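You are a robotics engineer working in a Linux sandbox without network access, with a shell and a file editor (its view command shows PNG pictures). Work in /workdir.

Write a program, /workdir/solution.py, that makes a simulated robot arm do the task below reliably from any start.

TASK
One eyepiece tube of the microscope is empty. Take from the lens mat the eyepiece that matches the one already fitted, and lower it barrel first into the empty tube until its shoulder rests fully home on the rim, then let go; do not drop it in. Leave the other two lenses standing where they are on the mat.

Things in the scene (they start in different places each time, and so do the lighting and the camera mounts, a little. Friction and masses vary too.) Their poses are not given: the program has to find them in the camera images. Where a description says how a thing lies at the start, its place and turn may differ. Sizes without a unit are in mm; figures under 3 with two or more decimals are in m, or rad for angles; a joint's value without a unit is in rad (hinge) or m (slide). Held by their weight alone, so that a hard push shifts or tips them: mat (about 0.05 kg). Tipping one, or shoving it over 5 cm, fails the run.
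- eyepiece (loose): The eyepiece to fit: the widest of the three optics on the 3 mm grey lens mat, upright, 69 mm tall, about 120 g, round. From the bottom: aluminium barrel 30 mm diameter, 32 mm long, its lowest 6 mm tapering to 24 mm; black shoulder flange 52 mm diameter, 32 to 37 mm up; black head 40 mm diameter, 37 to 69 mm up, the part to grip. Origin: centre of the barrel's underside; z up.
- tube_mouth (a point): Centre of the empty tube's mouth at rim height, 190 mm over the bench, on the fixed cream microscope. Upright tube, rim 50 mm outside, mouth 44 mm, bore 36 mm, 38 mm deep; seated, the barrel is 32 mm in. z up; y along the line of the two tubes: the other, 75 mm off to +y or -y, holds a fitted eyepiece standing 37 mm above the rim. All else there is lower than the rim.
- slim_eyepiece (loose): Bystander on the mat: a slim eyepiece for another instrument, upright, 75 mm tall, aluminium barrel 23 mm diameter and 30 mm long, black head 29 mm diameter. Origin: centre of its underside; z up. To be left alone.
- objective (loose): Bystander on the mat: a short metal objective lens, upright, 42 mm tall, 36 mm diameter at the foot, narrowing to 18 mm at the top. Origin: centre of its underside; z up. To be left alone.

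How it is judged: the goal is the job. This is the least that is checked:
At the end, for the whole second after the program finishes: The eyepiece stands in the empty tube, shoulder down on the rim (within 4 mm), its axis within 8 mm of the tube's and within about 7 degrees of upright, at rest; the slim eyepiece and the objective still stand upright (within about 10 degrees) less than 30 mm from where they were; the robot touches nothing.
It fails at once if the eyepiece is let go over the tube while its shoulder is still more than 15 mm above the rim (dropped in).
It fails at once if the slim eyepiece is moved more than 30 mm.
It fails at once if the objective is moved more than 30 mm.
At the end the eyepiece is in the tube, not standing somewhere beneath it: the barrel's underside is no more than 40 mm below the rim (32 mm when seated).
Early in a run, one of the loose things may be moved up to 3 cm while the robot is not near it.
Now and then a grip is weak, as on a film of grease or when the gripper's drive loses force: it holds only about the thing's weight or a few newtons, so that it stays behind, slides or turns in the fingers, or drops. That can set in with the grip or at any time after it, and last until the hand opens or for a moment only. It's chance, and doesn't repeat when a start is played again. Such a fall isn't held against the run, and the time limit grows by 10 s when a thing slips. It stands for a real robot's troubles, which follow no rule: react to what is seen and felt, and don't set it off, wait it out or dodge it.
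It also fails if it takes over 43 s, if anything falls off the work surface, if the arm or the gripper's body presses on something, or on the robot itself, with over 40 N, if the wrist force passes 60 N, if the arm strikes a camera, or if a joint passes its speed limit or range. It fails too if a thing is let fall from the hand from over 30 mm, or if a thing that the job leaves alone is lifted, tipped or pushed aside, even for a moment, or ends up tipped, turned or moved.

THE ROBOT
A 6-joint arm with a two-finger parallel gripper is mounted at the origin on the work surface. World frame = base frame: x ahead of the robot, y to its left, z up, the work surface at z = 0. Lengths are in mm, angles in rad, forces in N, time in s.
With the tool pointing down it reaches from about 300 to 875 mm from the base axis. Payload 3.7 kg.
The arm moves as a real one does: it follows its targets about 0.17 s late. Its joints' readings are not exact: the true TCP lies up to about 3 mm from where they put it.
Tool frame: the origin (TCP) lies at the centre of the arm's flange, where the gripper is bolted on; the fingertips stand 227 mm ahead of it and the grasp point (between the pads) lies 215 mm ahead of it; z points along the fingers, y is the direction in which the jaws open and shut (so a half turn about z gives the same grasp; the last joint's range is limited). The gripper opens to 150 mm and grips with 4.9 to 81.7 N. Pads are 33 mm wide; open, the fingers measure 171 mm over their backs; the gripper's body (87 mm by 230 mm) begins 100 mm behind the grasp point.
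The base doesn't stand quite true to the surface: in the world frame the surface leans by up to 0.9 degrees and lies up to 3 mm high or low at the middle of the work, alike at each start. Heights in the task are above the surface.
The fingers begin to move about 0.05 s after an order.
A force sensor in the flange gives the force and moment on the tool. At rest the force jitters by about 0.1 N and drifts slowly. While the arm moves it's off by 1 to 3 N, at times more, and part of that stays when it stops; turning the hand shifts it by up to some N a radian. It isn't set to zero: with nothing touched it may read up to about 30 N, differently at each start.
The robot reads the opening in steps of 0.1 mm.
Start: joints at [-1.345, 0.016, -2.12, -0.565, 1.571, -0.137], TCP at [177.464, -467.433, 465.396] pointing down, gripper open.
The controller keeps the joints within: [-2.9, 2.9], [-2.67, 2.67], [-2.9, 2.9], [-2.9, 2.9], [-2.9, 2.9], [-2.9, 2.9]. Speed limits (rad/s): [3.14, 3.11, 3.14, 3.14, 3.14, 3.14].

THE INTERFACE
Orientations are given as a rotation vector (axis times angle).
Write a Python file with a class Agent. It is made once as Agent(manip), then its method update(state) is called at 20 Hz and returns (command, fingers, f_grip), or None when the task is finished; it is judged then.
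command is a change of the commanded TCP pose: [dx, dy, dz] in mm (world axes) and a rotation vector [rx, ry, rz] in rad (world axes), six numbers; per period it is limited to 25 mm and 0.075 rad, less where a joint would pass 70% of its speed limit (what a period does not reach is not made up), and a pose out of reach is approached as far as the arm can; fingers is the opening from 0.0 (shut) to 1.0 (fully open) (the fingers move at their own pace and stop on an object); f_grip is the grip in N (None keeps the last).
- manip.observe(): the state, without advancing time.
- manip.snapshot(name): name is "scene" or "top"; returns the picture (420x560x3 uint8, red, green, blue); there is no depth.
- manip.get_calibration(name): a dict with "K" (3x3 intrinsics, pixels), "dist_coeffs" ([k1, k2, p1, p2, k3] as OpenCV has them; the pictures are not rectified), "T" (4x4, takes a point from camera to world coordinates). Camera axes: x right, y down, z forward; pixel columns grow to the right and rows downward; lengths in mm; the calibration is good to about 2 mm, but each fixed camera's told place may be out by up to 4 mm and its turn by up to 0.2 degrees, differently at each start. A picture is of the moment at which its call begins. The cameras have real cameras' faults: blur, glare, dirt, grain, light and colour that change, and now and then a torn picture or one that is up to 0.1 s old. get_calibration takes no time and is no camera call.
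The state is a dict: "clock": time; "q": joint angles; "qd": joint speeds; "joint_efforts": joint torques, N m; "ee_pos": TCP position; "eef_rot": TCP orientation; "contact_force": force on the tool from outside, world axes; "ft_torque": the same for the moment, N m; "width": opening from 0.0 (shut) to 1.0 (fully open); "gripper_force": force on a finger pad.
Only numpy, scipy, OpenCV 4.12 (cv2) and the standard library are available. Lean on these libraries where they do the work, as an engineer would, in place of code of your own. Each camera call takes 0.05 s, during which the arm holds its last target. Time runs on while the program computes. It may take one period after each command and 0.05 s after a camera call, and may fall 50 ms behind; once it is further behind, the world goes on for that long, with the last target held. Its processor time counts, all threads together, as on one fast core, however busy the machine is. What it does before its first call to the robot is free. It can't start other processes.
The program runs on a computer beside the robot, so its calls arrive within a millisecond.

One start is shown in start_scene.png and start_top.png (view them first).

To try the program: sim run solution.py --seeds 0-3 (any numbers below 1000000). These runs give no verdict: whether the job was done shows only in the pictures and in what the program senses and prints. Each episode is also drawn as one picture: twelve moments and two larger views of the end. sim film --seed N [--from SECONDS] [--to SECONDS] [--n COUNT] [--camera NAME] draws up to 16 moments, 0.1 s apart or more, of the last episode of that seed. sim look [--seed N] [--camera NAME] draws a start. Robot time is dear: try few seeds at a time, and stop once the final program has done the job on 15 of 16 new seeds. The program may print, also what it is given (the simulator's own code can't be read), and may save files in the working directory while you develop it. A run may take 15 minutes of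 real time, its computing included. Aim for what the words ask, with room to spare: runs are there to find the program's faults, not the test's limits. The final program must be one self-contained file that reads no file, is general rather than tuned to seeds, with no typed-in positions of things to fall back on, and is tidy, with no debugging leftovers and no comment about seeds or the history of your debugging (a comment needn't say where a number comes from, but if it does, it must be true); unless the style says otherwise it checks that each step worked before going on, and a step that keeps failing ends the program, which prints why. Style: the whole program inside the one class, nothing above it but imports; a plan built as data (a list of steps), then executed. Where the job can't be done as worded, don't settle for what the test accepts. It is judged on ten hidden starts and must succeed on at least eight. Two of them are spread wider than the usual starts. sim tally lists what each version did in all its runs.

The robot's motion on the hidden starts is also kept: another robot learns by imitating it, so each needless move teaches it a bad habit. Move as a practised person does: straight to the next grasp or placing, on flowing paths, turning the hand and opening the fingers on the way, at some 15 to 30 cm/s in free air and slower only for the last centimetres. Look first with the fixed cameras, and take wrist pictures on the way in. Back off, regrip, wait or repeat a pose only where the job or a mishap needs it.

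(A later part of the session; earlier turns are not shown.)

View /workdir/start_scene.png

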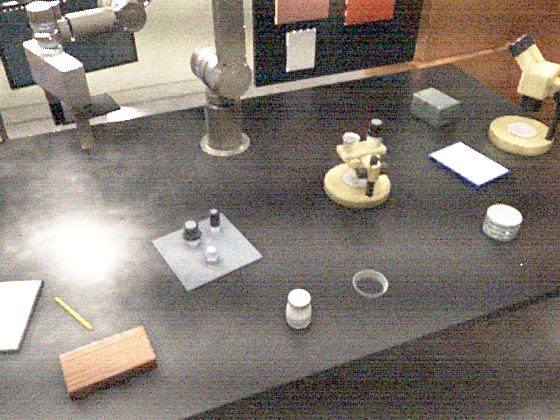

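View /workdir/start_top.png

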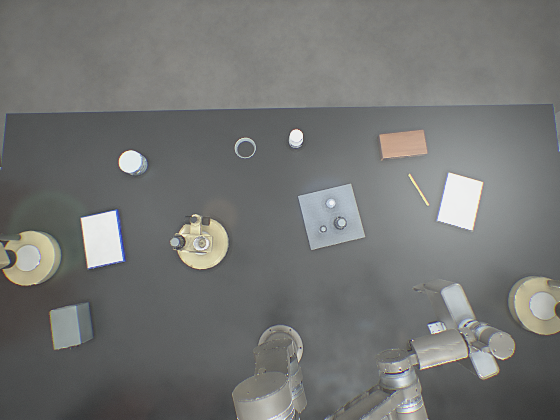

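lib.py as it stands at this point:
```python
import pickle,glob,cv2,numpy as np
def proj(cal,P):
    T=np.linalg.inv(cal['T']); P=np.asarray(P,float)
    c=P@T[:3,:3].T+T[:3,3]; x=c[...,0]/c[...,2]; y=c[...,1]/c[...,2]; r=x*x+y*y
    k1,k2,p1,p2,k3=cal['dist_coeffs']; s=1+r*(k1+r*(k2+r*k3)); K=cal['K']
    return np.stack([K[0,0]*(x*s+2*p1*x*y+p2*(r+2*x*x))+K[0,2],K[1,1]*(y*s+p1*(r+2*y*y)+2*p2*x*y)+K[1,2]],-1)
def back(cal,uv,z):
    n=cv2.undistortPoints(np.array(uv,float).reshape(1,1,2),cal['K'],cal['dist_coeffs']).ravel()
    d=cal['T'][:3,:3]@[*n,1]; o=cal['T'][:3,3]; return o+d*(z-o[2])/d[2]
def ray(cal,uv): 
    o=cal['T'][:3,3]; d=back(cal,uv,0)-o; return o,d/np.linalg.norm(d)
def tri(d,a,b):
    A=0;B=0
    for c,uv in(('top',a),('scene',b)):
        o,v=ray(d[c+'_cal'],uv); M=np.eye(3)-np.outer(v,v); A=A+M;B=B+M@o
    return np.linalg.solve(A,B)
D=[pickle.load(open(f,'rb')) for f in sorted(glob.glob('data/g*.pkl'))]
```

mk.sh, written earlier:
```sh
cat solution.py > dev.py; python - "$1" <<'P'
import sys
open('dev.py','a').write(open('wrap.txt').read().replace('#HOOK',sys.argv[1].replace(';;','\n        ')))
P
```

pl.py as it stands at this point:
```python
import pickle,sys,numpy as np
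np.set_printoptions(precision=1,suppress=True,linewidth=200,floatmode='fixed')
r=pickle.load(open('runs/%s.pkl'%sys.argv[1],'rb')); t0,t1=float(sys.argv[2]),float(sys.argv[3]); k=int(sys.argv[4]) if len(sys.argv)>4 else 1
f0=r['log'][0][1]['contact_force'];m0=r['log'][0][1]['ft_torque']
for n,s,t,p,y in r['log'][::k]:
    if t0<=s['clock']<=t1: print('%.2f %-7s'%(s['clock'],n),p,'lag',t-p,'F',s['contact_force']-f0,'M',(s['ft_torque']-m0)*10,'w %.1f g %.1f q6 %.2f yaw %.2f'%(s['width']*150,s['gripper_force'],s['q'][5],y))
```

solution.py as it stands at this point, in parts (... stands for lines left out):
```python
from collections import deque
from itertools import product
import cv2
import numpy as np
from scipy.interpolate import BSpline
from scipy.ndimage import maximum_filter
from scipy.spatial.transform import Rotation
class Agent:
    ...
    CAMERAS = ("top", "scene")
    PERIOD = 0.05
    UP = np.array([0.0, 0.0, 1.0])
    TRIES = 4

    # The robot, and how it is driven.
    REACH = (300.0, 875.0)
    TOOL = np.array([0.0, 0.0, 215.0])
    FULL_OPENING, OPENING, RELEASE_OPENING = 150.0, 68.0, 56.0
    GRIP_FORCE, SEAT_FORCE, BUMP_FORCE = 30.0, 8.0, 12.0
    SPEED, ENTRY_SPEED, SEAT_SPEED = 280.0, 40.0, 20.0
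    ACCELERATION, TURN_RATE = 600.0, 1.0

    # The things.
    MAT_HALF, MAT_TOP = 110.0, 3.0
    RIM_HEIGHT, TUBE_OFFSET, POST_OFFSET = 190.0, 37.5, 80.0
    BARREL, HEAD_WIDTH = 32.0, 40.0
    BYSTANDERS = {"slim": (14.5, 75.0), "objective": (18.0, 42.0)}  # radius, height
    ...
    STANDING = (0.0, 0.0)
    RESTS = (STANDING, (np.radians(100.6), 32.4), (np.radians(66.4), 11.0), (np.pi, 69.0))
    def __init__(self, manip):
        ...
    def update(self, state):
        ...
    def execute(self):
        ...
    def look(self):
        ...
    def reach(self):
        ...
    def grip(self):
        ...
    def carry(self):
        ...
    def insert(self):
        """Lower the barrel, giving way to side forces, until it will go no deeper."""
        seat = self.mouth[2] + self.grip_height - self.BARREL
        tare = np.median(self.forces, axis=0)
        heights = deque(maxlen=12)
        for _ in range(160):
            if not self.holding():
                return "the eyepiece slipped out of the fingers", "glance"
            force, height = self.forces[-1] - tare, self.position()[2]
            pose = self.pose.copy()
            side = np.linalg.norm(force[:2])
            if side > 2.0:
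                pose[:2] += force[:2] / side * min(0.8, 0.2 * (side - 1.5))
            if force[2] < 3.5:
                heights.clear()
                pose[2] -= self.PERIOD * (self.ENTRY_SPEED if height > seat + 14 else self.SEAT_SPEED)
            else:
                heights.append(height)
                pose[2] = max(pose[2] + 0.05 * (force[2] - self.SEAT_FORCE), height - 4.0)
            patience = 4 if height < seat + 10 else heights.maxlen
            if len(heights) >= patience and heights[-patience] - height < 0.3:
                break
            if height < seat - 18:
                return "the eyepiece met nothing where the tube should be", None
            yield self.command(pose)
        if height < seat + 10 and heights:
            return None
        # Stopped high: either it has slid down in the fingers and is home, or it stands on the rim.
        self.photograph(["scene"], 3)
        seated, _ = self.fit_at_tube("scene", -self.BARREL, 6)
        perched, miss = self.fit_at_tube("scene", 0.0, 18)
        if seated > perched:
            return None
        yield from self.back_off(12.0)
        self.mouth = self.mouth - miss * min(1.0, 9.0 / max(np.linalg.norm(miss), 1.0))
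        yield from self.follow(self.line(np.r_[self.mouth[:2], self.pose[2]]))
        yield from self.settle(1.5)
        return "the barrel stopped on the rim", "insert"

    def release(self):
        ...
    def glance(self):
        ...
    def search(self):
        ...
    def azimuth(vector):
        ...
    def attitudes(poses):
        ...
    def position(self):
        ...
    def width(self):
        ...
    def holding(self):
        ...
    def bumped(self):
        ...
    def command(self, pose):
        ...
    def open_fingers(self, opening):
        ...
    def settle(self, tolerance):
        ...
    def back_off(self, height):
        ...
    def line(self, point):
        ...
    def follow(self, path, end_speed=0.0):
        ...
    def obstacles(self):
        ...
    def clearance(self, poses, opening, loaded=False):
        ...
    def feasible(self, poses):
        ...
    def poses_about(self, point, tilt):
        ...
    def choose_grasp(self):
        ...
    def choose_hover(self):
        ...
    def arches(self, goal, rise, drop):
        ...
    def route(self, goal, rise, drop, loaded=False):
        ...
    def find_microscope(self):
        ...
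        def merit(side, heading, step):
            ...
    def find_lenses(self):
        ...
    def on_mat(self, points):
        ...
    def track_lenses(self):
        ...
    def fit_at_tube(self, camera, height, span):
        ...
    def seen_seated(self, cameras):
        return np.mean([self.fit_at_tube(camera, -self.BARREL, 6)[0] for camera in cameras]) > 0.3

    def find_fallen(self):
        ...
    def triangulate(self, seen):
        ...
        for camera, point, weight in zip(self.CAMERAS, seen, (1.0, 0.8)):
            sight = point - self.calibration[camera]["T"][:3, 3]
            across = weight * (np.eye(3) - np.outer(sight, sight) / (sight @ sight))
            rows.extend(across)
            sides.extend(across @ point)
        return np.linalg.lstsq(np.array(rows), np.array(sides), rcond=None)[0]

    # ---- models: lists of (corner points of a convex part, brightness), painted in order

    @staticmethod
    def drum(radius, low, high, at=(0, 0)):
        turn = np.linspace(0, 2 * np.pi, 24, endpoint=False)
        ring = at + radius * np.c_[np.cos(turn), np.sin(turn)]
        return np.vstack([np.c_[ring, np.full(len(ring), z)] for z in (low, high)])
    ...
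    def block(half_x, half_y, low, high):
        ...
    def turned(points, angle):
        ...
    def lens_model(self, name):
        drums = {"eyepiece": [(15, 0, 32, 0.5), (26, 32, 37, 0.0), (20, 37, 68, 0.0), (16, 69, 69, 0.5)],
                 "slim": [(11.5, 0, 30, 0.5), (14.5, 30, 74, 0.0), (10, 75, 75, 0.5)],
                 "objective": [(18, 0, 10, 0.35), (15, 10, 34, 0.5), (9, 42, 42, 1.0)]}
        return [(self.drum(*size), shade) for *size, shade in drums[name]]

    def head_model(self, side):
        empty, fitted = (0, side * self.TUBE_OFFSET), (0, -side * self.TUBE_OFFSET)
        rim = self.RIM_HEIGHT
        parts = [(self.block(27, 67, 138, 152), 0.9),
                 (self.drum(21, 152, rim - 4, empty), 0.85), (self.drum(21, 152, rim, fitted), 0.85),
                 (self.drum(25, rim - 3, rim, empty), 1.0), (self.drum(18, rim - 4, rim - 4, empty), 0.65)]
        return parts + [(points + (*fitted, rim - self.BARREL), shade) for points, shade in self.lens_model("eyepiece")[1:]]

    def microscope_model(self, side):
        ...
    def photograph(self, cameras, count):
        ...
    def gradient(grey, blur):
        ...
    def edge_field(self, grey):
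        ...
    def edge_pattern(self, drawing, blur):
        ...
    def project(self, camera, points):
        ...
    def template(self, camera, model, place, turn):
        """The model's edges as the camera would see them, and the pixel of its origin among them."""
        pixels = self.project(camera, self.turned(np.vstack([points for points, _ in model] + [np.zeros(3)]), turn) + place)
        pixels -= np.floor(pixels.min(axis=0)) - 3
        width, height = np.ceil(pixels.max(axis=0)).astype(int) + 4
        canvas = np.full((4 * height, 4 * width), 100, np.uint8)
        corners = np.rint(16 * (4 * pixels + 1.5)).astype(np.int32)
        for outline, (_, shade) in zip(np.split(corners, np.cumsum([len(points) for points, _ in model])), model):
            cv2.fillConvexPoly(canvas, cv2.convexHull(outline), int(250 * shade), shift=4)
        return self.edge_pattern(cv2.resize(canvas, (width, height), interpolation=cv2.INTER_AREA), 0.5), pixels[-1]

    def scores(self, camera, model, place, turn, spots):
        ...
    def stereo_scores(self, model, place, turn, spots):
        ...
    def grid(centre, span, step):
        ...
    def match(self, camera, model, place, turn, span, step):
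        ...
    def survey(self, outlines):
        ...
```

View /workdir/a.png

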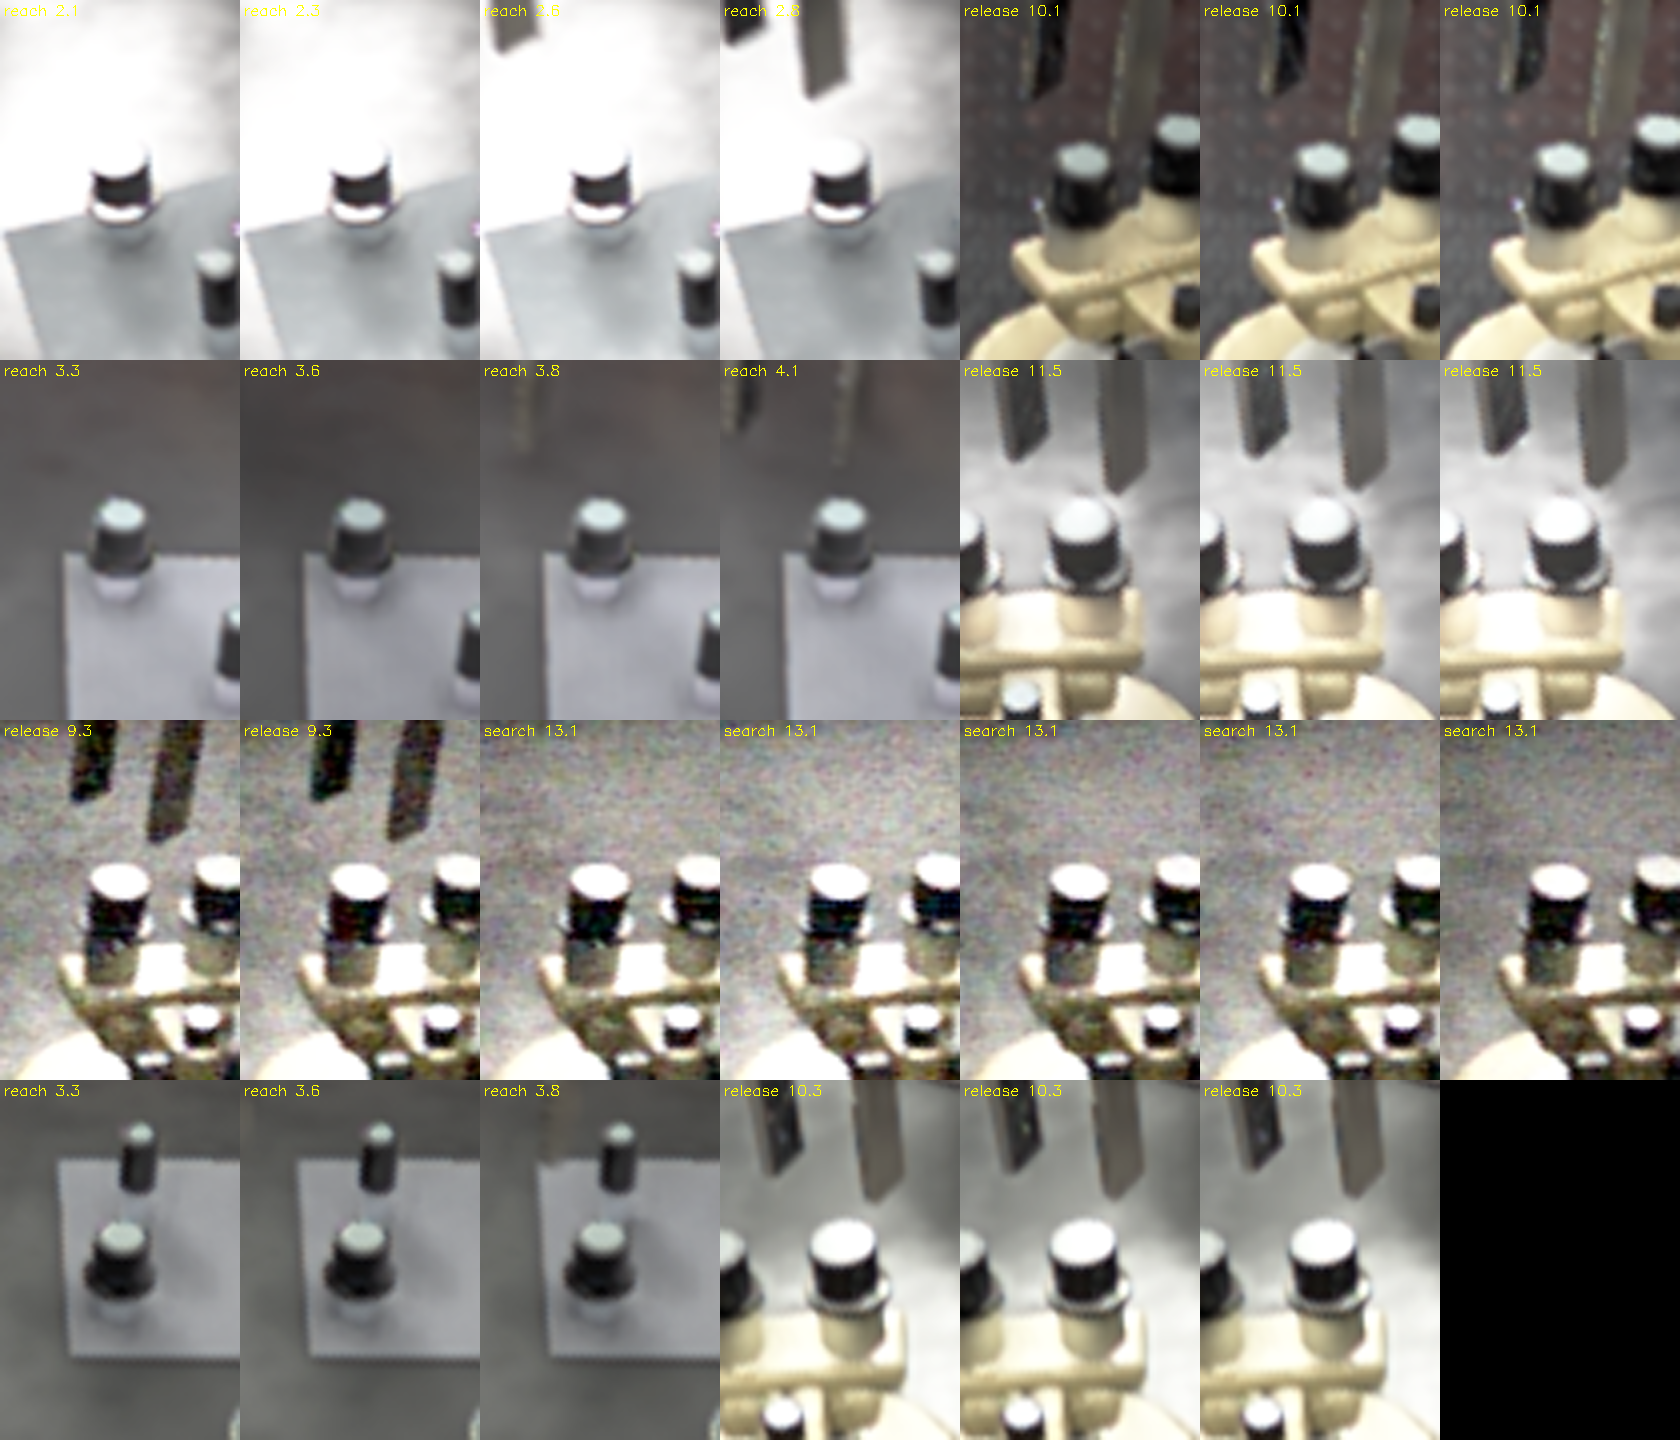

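```bash
cd /workdir; cat > t5.py <<'E'
from lib import *
from solution import Agent
np.set_printoptions(precision=2,suppress=True,linewidth=220)
class M:
    def __init__(s,d): s.d=d; s.i=0
    def get_calibration(s,c): return s.d[c+'_cal']
    def snapshot(s,c): s.i+=1; return s.d[c][s.i%5]
A=[]
for d in D:
    a=Agent(M(d)); a.update(d['st']);a.update(d['st']); A.append(a)
V={'old':[(15,0,32,.5),(26,32,37,0),(20,37,68,0),(16,69,69,.5)],
'19':[(15,0,32,.5),(26,32,37,0),(20,37,69,0),(19,69,69,.6)],
'19b':[(15,0,32,.5),(26,32,37,0.1),(26,37,37,.2),(20,37,69,0),(20,69,69,.35),(15,69,69,.65)],
'19c':[(15,0,32,.5),(26,32,37,0.1),(26,37,37,.2),(20,37,69,0),(19,69,69,.65)],
'19d':[(15,0,32,.5),(26,32,37,0.1),(26,37,37,.3),(20,37,69,0),(19,69,69,.5),(15,69,69,.7)],
'glare':[(15,0,32,.5),(26,32,37,0.1),(26,37,37,.7),(20,37,69,0),(19.5,69,69,.8)]}
for k,v in V.items():
    m=[(Agent.drum(*x[:3]),x[3]) for x in v]; print(k)
    for c in Agent.CAMERAS:
        R=[]
        for a in A:
            tw=a.mouth_seen[c]+a.turned([0,-a.side*75,-32],a.heading)
            f,p=a.match(c,m[1:],tw,0,14,.5); e=a.match(c,m[1:],a.mouth_seen[c]-[0,0,32],0,8,.5)[0]
            q=a.sightings['eyepiece'][0] if c=='scene' else a.lenses['eyepiece']; g,p2=a.match(c,m,q,0,12,.5)
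            R.append([f,*(p-tw)[:2],e,g,*(p2-q)[:2]])
        R=np.array(R); print('  ',c,'mean',R.mean(0),'std',R.std(0),'min',R.min(0)[[0,4]],'maxempty %.2f'%R[:,3].max())
E
python t5.py
```

```text
old
   top mean [ 0.67  0.44 -0.06  0.18  0.74 -0.15 -0.19] std [0.07 1.19 1.34 0.06 0.06 1.2  1.42] min [0.56 0.54] maxempty 0.28
   scene mean [ 0.54  7.35 -2.98  0.06  0.56 -0.04 -0.1 ] std [0.1  3.82 4.12 0.03 0.09 1.01 0.68] min [0.38 0.26] maxempty 0.12
19
   top mean [ 0.55 -0.02 -1.04  0.16  0.6   0.06 -0.27] std [0.05 1.69 2.3  0.05 0.05 1.25 1.63] min [0.41 0.43] maxempty 0.25
   scene mean [ 0.64  6.   -3.17  0.08  0.58 -0.88  0.29] std [0.09 3.42 2.79 0.04 0.09 1.32 0.95] min [0.47 0.31] maxempty 0.15
19b
   top mean [ 0.62 -0.79 -0.81  0.18  0.69 -0.73 -0.35] std [0.08 1.34 3.16 0.07 0.05 1.15 1.74] min [0.45 0.5 ] maxempty 0.30
   scene mean [ 0.64  5.56 -2.1   0.03  0.58 -0.62  0.04] std [0.08 2.71 2.52 0.03 0.08 1.47 0.96] min [0.46 0.35] maxempty 0.10
19c
   top mean [ 0.55 -1.62 -1.08  0.15  0.57 -1.02 -0.42] std [0.05 1.59 4.78 0.07 0.05 1.25 2.24] min [0.45 0.39] maxempty 0.29
   scene mean [ 0.65  5.4  -2.75  0.03  0.55 -1.04  0.4 ] std [0.07 2.46 2.2  0.04 0.09 1.9  1.38] min [0.46 0.37] maxempty 0.11
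19d
   top mean [ 0.6  -1.77 -1.04  0.16  0.66 -1.44 -0.48] std [0.06 1.54 4.87 0.08 0.05 1.08 2.51] min [0.47 0.46] maxempty 0.29
   scene mean [ 0.64  5.25 -2.08  0.02  0.55 -0.75  0.21] std [0.07 2.54 2.17 0.04 0.08 1.93 1.12] min [0.46 0.42] maxempty 0.10
glare
   top mean [ 0.31 -3.6  -3.19  0.18  0.19 -2.6   0.17] std [0.1  2.81 6.43 0.1  0.09 4.69 5.36] min [ 0.12 -0.06] maxempty 0.34
   scene mean [ 0.53  4.35 -1.75  0.07  0.39 -2.94  1.5 ] std [0.11 3.15 2.25 0.06 0.1  3.83 3.84] min [0.36 0.22] maxempty 0.20
```

```bash
cd /workdir; python - <<'E'
s=open('solution.py').read()
s=s.replace('''[(15, 0, 32, 0.5), (26, 32, 37, 0.0), (20, 37, 68, 0.0), (16, 69, 69, 0.5)],''','''[(15, 0, 32, 0.5), (26, 32, 37, 0.0), (26, 37, 37, (0.0, 0.25)), (20, 37, 69, 0.0),
                              (19, 69, 69, (0.0, 0.5)), (16, 69, 69, (0.5, 0.7))],''')
s=s.replace('''            cv2.fillConvexPoly(canvas, cv2.convexHull(outline), int(250 * shade), shift=4)''','''            shade = np.broadcast_to(shade, 2)[self.CAMERAS.index(camera)]
            cv2.fillConvexPoly(canvas, cv2.convexHull(outline), int(250 * shade), shift=4)''')
s=s.replace("brightness), painted in order","brightness or one for each camera), painted in order")
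s=s.replace("self.block(27, 67, 138, 152)","self.block(*self.BB)").replace("    TRIES = 4\n","    TRIES = 4\n    BB=[27,67,138,152]\n").replace("self.drum(21, 152,","self.drum(21, self.BB[3],")
open('solution.py','w').write(s)
E
cat > t6.py <<'E'
exec(open('t5.py').read().split("V={")[0])
def org(a,c): return a.mouth_seen[c]-a.turned([0,a.side*37.5,190],a.heading)
P={}
for c in Agent.CAMERAS:
  for nm,sl in(('rim+twin',slice(3,None)),('rim',slice(3,5)),('twin',slice(5,None))):
    R=np.array([a.match(c,a.head_model(a.side)[sl],org(a,c),a.heading,10,.5)[1]-org(a,c) for a in A]); print(c,nm,np.median(R,0),R.std(0))
    if nm=='rim+twin': P[c]=np.median(R,0)
def tot(): return np.mean([a.match(c,a.head_model(a.side),org(a,c)+P[c],a.heading,1,.5)[0] for a in A for c in Agent.CAMERAS])
B=Agent.BB; best=tot()
for it in range(3):
  for k in range(4):
    for st in(1,-1):
      while True:
        B[k]+=st; s=tot()
        if s>best: best=s
        else: B[k]-=st; break
print(B,best)
E
python t6.py
```

```text
top rim+twin [0.75 0.5  0.  ] [0.74 1.32 0.  ]
top rim [0.5 0.5 0. ] [2.63 3.4  0.  ]
top twin [ 1.  -0.5  0. ] [1.41 1.52 0.  ]
scene rim+twin [ 2.5 -1.   0. ] [0.96 1.26 0.  ]
scene rim [ 2.  -0.5  0. ] [0.88 1.04 0.  ]
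scene twin [ 4.   -1.75  0.  ] [1.94 2.37 0.  ]
[25, 64, 144, 154] 0.56063133
```

```bash
cd /workdir; python - <<'E'
s=open('solution.py').read()
s=s.replace("self.block(*self.BB)","self.block(25, 64, 143, 154)").replace("    BB=[27,67,138,152]\n","").replace("self.BB[3]","154")
old=s[s.index("            side = np.linalg.norm(force[:2])"):s.index("        # Stopped high")]
s=s.replace(old,'''            pressing, deep = force[2] > 3.5, height < seat + 10
            side = np.linalg.norm(force[:2])
            if side > 2.0 and not (pressing and deep):
                pose[:2] += force[:2] / side * min(0.8, 0.2 * (side - 1.5))
            if pressing:
                heights.append(height)
                pose[2] = height - self.PRESS_DEPTH
            else:
                heights.clear()
                pose[2] -= self.PERIOD * (self.ENTRY_SPEED if height > seat + 14 else self.SEAT_SPEED)
            patience = 4 if deep else heights.maxlen
            if len(heights) >= patience and heights[-patience] - height < 0.3:
                break
            if height < seat - 25:
                return "the eyepiece met nothing where the tube should be", None
            yield self.command(pose)
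        if pressing and deep:
            return None
''')
s=s.replace("GRIP_FORCE, SEAT_FORCE, BUMP_FORCE = 30.0, 8.0, 12.0","GRIP_FORCE, BUMP_FORCE = 30.0, 12.0\n    PRESS_DEPTH = 3.0  # the arm gives about 1 mm to 3.5 N")
s=s.replace("-self.BARREL, 6)","-self.BARREL, 8)")
s=s.replace("return np.mean([self.fit_at_tube(camera, -self.BARREL, 8)[0] for camera in cameras]) > 0.3","return np.mean([self.fit_at_tube(camera, -self.BARREL, 8)[0] for camera in cameras]) > 0.3")
open('solution.py','w').write(s)
E
cat > drop.txt <<'E'
    dropped=False
    def carry(s):
        g=super().carry(); n=0
        while True:
            try: c=next(g)
            except StopIteration as e: return e.value
            n+=1
            if not s.dropped and n==DROPAT:
                s.dropped=True; print('DROP',s.position())
                for _ in range(4): yield c[0]*(_==0),46/150,c[2]
                continue
            yield c
E
sh mk.sh ""; sed 's/DROPAT/20/' drop.txt >> dev.py; sim run dev.py --seeds 10
```

```text
seed 10: ran (16.16 s, 0.51 s of it while the program computed)
  peaks (forces smoothed over 0.04 s; joint_speed as a share of its limit): {'wrist_N': 2.79, 'joint_speed': 0.21}
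  printed:
      look 0.00-0.05 [ 177.4 -467.3  250.1] w 150.0
    key 3968584 mouth [ 510.9 -193.4  188.9] {'eyepiece': [618.3, 164.1, 4.7], 'slim': [580.0, 285.5, 3.0], 'objective': [674.5, 248.5, 3.0]}
      reach 0.05-4.91 [617.8 165.   63.2] w 68.0
      grip 4.91-5.26 [618.7 164.3  61.9] w 39.4
    DROP [590.86141594  69.41277311 171.45174624]
      carry 5.26-6.41 [580.2  30.9 201.5] w 45.6
    At 'carry': the eyepiece slipped out of the fingers; going on with 'glance'.
       fit ('scene', -32.0, 8) 0.0 [-8. -8.  0.]
      glance 6.41-7.36 [580.2  31.  226.4] w 62.8
    At 'glance': the eyepiece has fallen; going on with 'search'.
       fit ('top', -32.0, 8) 0.09 [8. 8. 0.]
       fit ('scene', -32.0, 8) -0.01 [-8. -8.  0.]
      search 7.36-10.76 [ 178.2 -466.6  250.5] w 68.0
    At 'search': the eyepiece is not to be seen within reach; going on with 'search'.
       fit ('top', -32.0, 8) 0.1 [8. 8. 0.]
       fit ('scene', -32.0, 8) -0.01 [-8. -8.  0.]
      search 10.76-11.96 [ 177.3 -466.8  250.8] w 68.0
    At 'search': the eyepiece is not to be seen within reach; going on with 'search'.
       fit ('top', -32.0, 8) 0.1 [8. 8. 0.]
       fit ('scene', -32.0, 8) -0.0 [-8. -8.  0.]
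      search 11.96-13.16 [ 177.3 -466.7  250.8] w 68.0
    At 'search': the eyepiece is not to be seen within reach; going on with 'search'.
       fit ('top', -32.0, 8) 0.09 [8. 8. 0.]
       fit ('scene', -32.0, 8) -0.01 [-8. -8.  0.]
      search 13.16-14.36 [ 177.3 -466.7  250.8] w 68.0
    Giving up at 'search': the eyepiece is not to be seen within reach.
seed 10 drawn, picture: /workdir/pics/film_35_10.png
1 run
```

```bash
cd /workdir; sh mk.sh "if n=='search': s.TRIES=2"; sed 's/DROPAT/(10+s.key%30)/' drop.txt >> dev.py; sim run dev.py --seeds 11-17 | grep -E "seed|key|DROP|At|search "
cat > pd.py <<'E'
import pickle,sys,numpy as np,cv2
rows=[]
for k in sys.argv[1:]:
    r=pickle.load(open('runs/%s.pkl'%k,'rb')); row=[]
    T=sorted({p[0] for p in r['pics'] if p[1]=='search'})
    if not T: continue
    for t in (T[0],T[-1]):
      for c,(y0,y1,x0,x1) in (('top',(100,320,130,430)),('scene',(110,330,130,430))):
        row.append(cv2.resize(np.mean([p[3] for p in r['pics'] if p[0]==t and p[2]==c],0)[y0:y1,x0:x1],None,fx=1.5,fy=1.5,interpolation=cv2.INTER_CUBIC))
    cv2.putText(row[0],k,(3,15),0,.5,(255,255,0)); rows.append(np.hstack(row))
cv2.imwrite('a.png',np.clip(np.vstack(rows[:4])[...,::-1],0,255).astype('uint8'))
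if len(rows)>4: cv2.imwrite('b.png',np.clip(np.vstack(rows[4:])[...,::-1],0,255).astype('uint8'))
E
mkdir -p drops; for f in $(ls -t runs | head -8); do cp runs/$f drops/; done; python pd.py $(ls drops | sed s/.pkl//)
```

View /workdir/a.png

View /workdir/b.png

```text
seed 11: ran (13.32 s, 0.47 s of it while the program computed)
    key 3682561 mouth [ 479.9 -284.8  187.7] {'eyepiece': [478.2, 170.5, 4.4], 'slim': [334.0, 129.0, 3.0], 'objective': [377.5, 223.0, 3.0]}
    DROP [477.1876491  165.88541448  98.73778906]
    At 'carry': the eyepiece slipped out of the fingers; going on with 'glance'.
    At 'glance': the eyepiece has fallen; going on with 'search'.
      search 6.78-10.32 [ 178.  -466.5  250.4] w 68.0
    At 'search': the eyepiece is not to be seen within reach; going on with 'search'.
      search 10.32-11.53 [ 177.3 -466.8  250.8] w 68.0
seed 12: ran (11.97 s, 0.52 s of it while the program computed)
    key 3808956 mouth [623.4 202.7 188.7] {'eyepiece': [537.2, -193.1, -0.9], 'slim': [535.0, -261.0, 3.0], 'objective': [459.5, -180.5, 3.0]}
    DROP [ 548.3809762  -143.63018848  134.96304307]
    At 'carry': the eyepiece slipped out of the fingers; going on with 'glance'.
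    At 'glance': the eyepiece has fallen; going on with 'search'.
      search 5.97-8.97 [ 178.3 -466.6  250.4] w 68.0
    At 'search': the eyepiece is not to be seen within reach; going on with 'search'.
      search 8.97-10.17 [ 177.3 -466.8  250.8] w 68.0
seed 13: ran (13.06 s, 0.46 s of it while the program computed)
    key 3945343 mouth [410.7 213.7 191.8] {'eyepiece': [591.0, -68.7, 4.0], 'slim': [621.5, -148.5, 3.0], 'objective': [506.0, -152.5, 3.0]}
    DROP [523.44521455  37.10567955 202.68906765]
    At 'carry': the eyepiece slipped out of the fingers; going on with 'glance'.
    At 'glance': the eyepiece has fallen; going on with 'search'.
      search 6.71-10.06 [ 178.2 -466.4  250.5] w 68.0
    At 'search': the eyepiece is not to be seen within reach; going on with 'search'.
      search 10.06-11.26 [ 177.3 -466.8  250.8] w 68.0
seed 14: ran (13.07 s, 0.47 s of it while the program computed)
    key 3916919 mouth [639.  207.7 192.7] {'eyepiece': [461.3, -327.6, 1.5], 'slim': [537.5, -297.5, 3.0], 'objective': [475.5, -218.5, 3.0]}
    DROP [565.64569904 -15.23024198 273.41743275]
    At 'carry': the eyepiece slipped out of the fingers; going on with 'glance'.
    At 'glance': the eyepiece has fallen; going on with 'search'.
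      search 6.67-10.07 [ 178.4 -466.4  250.7] w 68.0
    At 'search': the eyepiece is not to be seen within reach; going on with 'search'.
      search 10.07-11.28 [ 177.3 -466.8  250.8] w 68.0
seed 15: ran (8.79 s, 0.44 s of it while the program computed)
    key 3665427 mouth [ 474.  -114.5  188.6] {'eyepiece': [511.8, 168.8, 3.2], 'slim': [504.0, 97.0, 3.0], 'objective': [595.5, 167.5, 3.0]}
    DROP [479.32637073 -80.33300127 307.2017898 ]
    At 'carry': the eyepiece slipped out of the fingers; going on with 'glance'.
    At 'glance': the eyepiece has slid into the tube; going on with 'done'.
seed 16: ran (12.05 s, 0.45 s of it while the program computed)
    key 3726070 mouth [581.7 168.  190.2] {'eyepiece': [554.5, -267.3, 0.2], 'slim': [482.5, -380.0, 3.0], 'objective': [456.5, -272.0, 3.0]}
    DROP [ 561.18043706 -166.58015333  160.9488621 ]
    At 'carry': the eyepiece slipped out of the fingers; going on with 'glance'.
    At 'glance': the eyepiece has fallen; going on with 'search'.
      search 6.10-9.05 [ 178.4 -466.6  250.5] w 68.0
    At 'search': the eyepiece is not to be seen within reach; going on with 'search'.
      search 9.05-10.25 [ 177.3 -466.8  250.8] w 68.0
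seed 17: ran (15.86 s, 0.51 s of it while the program computed)
    key 3994261 mouth [ 488.3 -295.8  184.3] {'eyepiece': [548.9, 244.0, 2.6], 'slim': [497.0, 156.0, 3.0], 'objective': [603.0, 192.0, 3.0]}
    DROP [547.93311001 243.42500741  98.43768391]
    At 'carry': the eyepiece slipped out of the fingers; going on with 'glance'.
seed 11 drawn, picture: /workdir/pics/film_42_11.png
seed 12 drawn, picture: /workdir/pics/film_42_12.png
seed 13 drawn, picture: /workdir/pics/film_42_13.png
seed 14 drawn, picture: /workdir/pics/film_42_14.png
seed 15 drawn, picture: /workdir/pics/film_42_15.png
seed 16 drawn, picture: /workdir/pics/film_42_16.png
seed 17 drawn, picture: /workdir/pics/film_42_17.png
```

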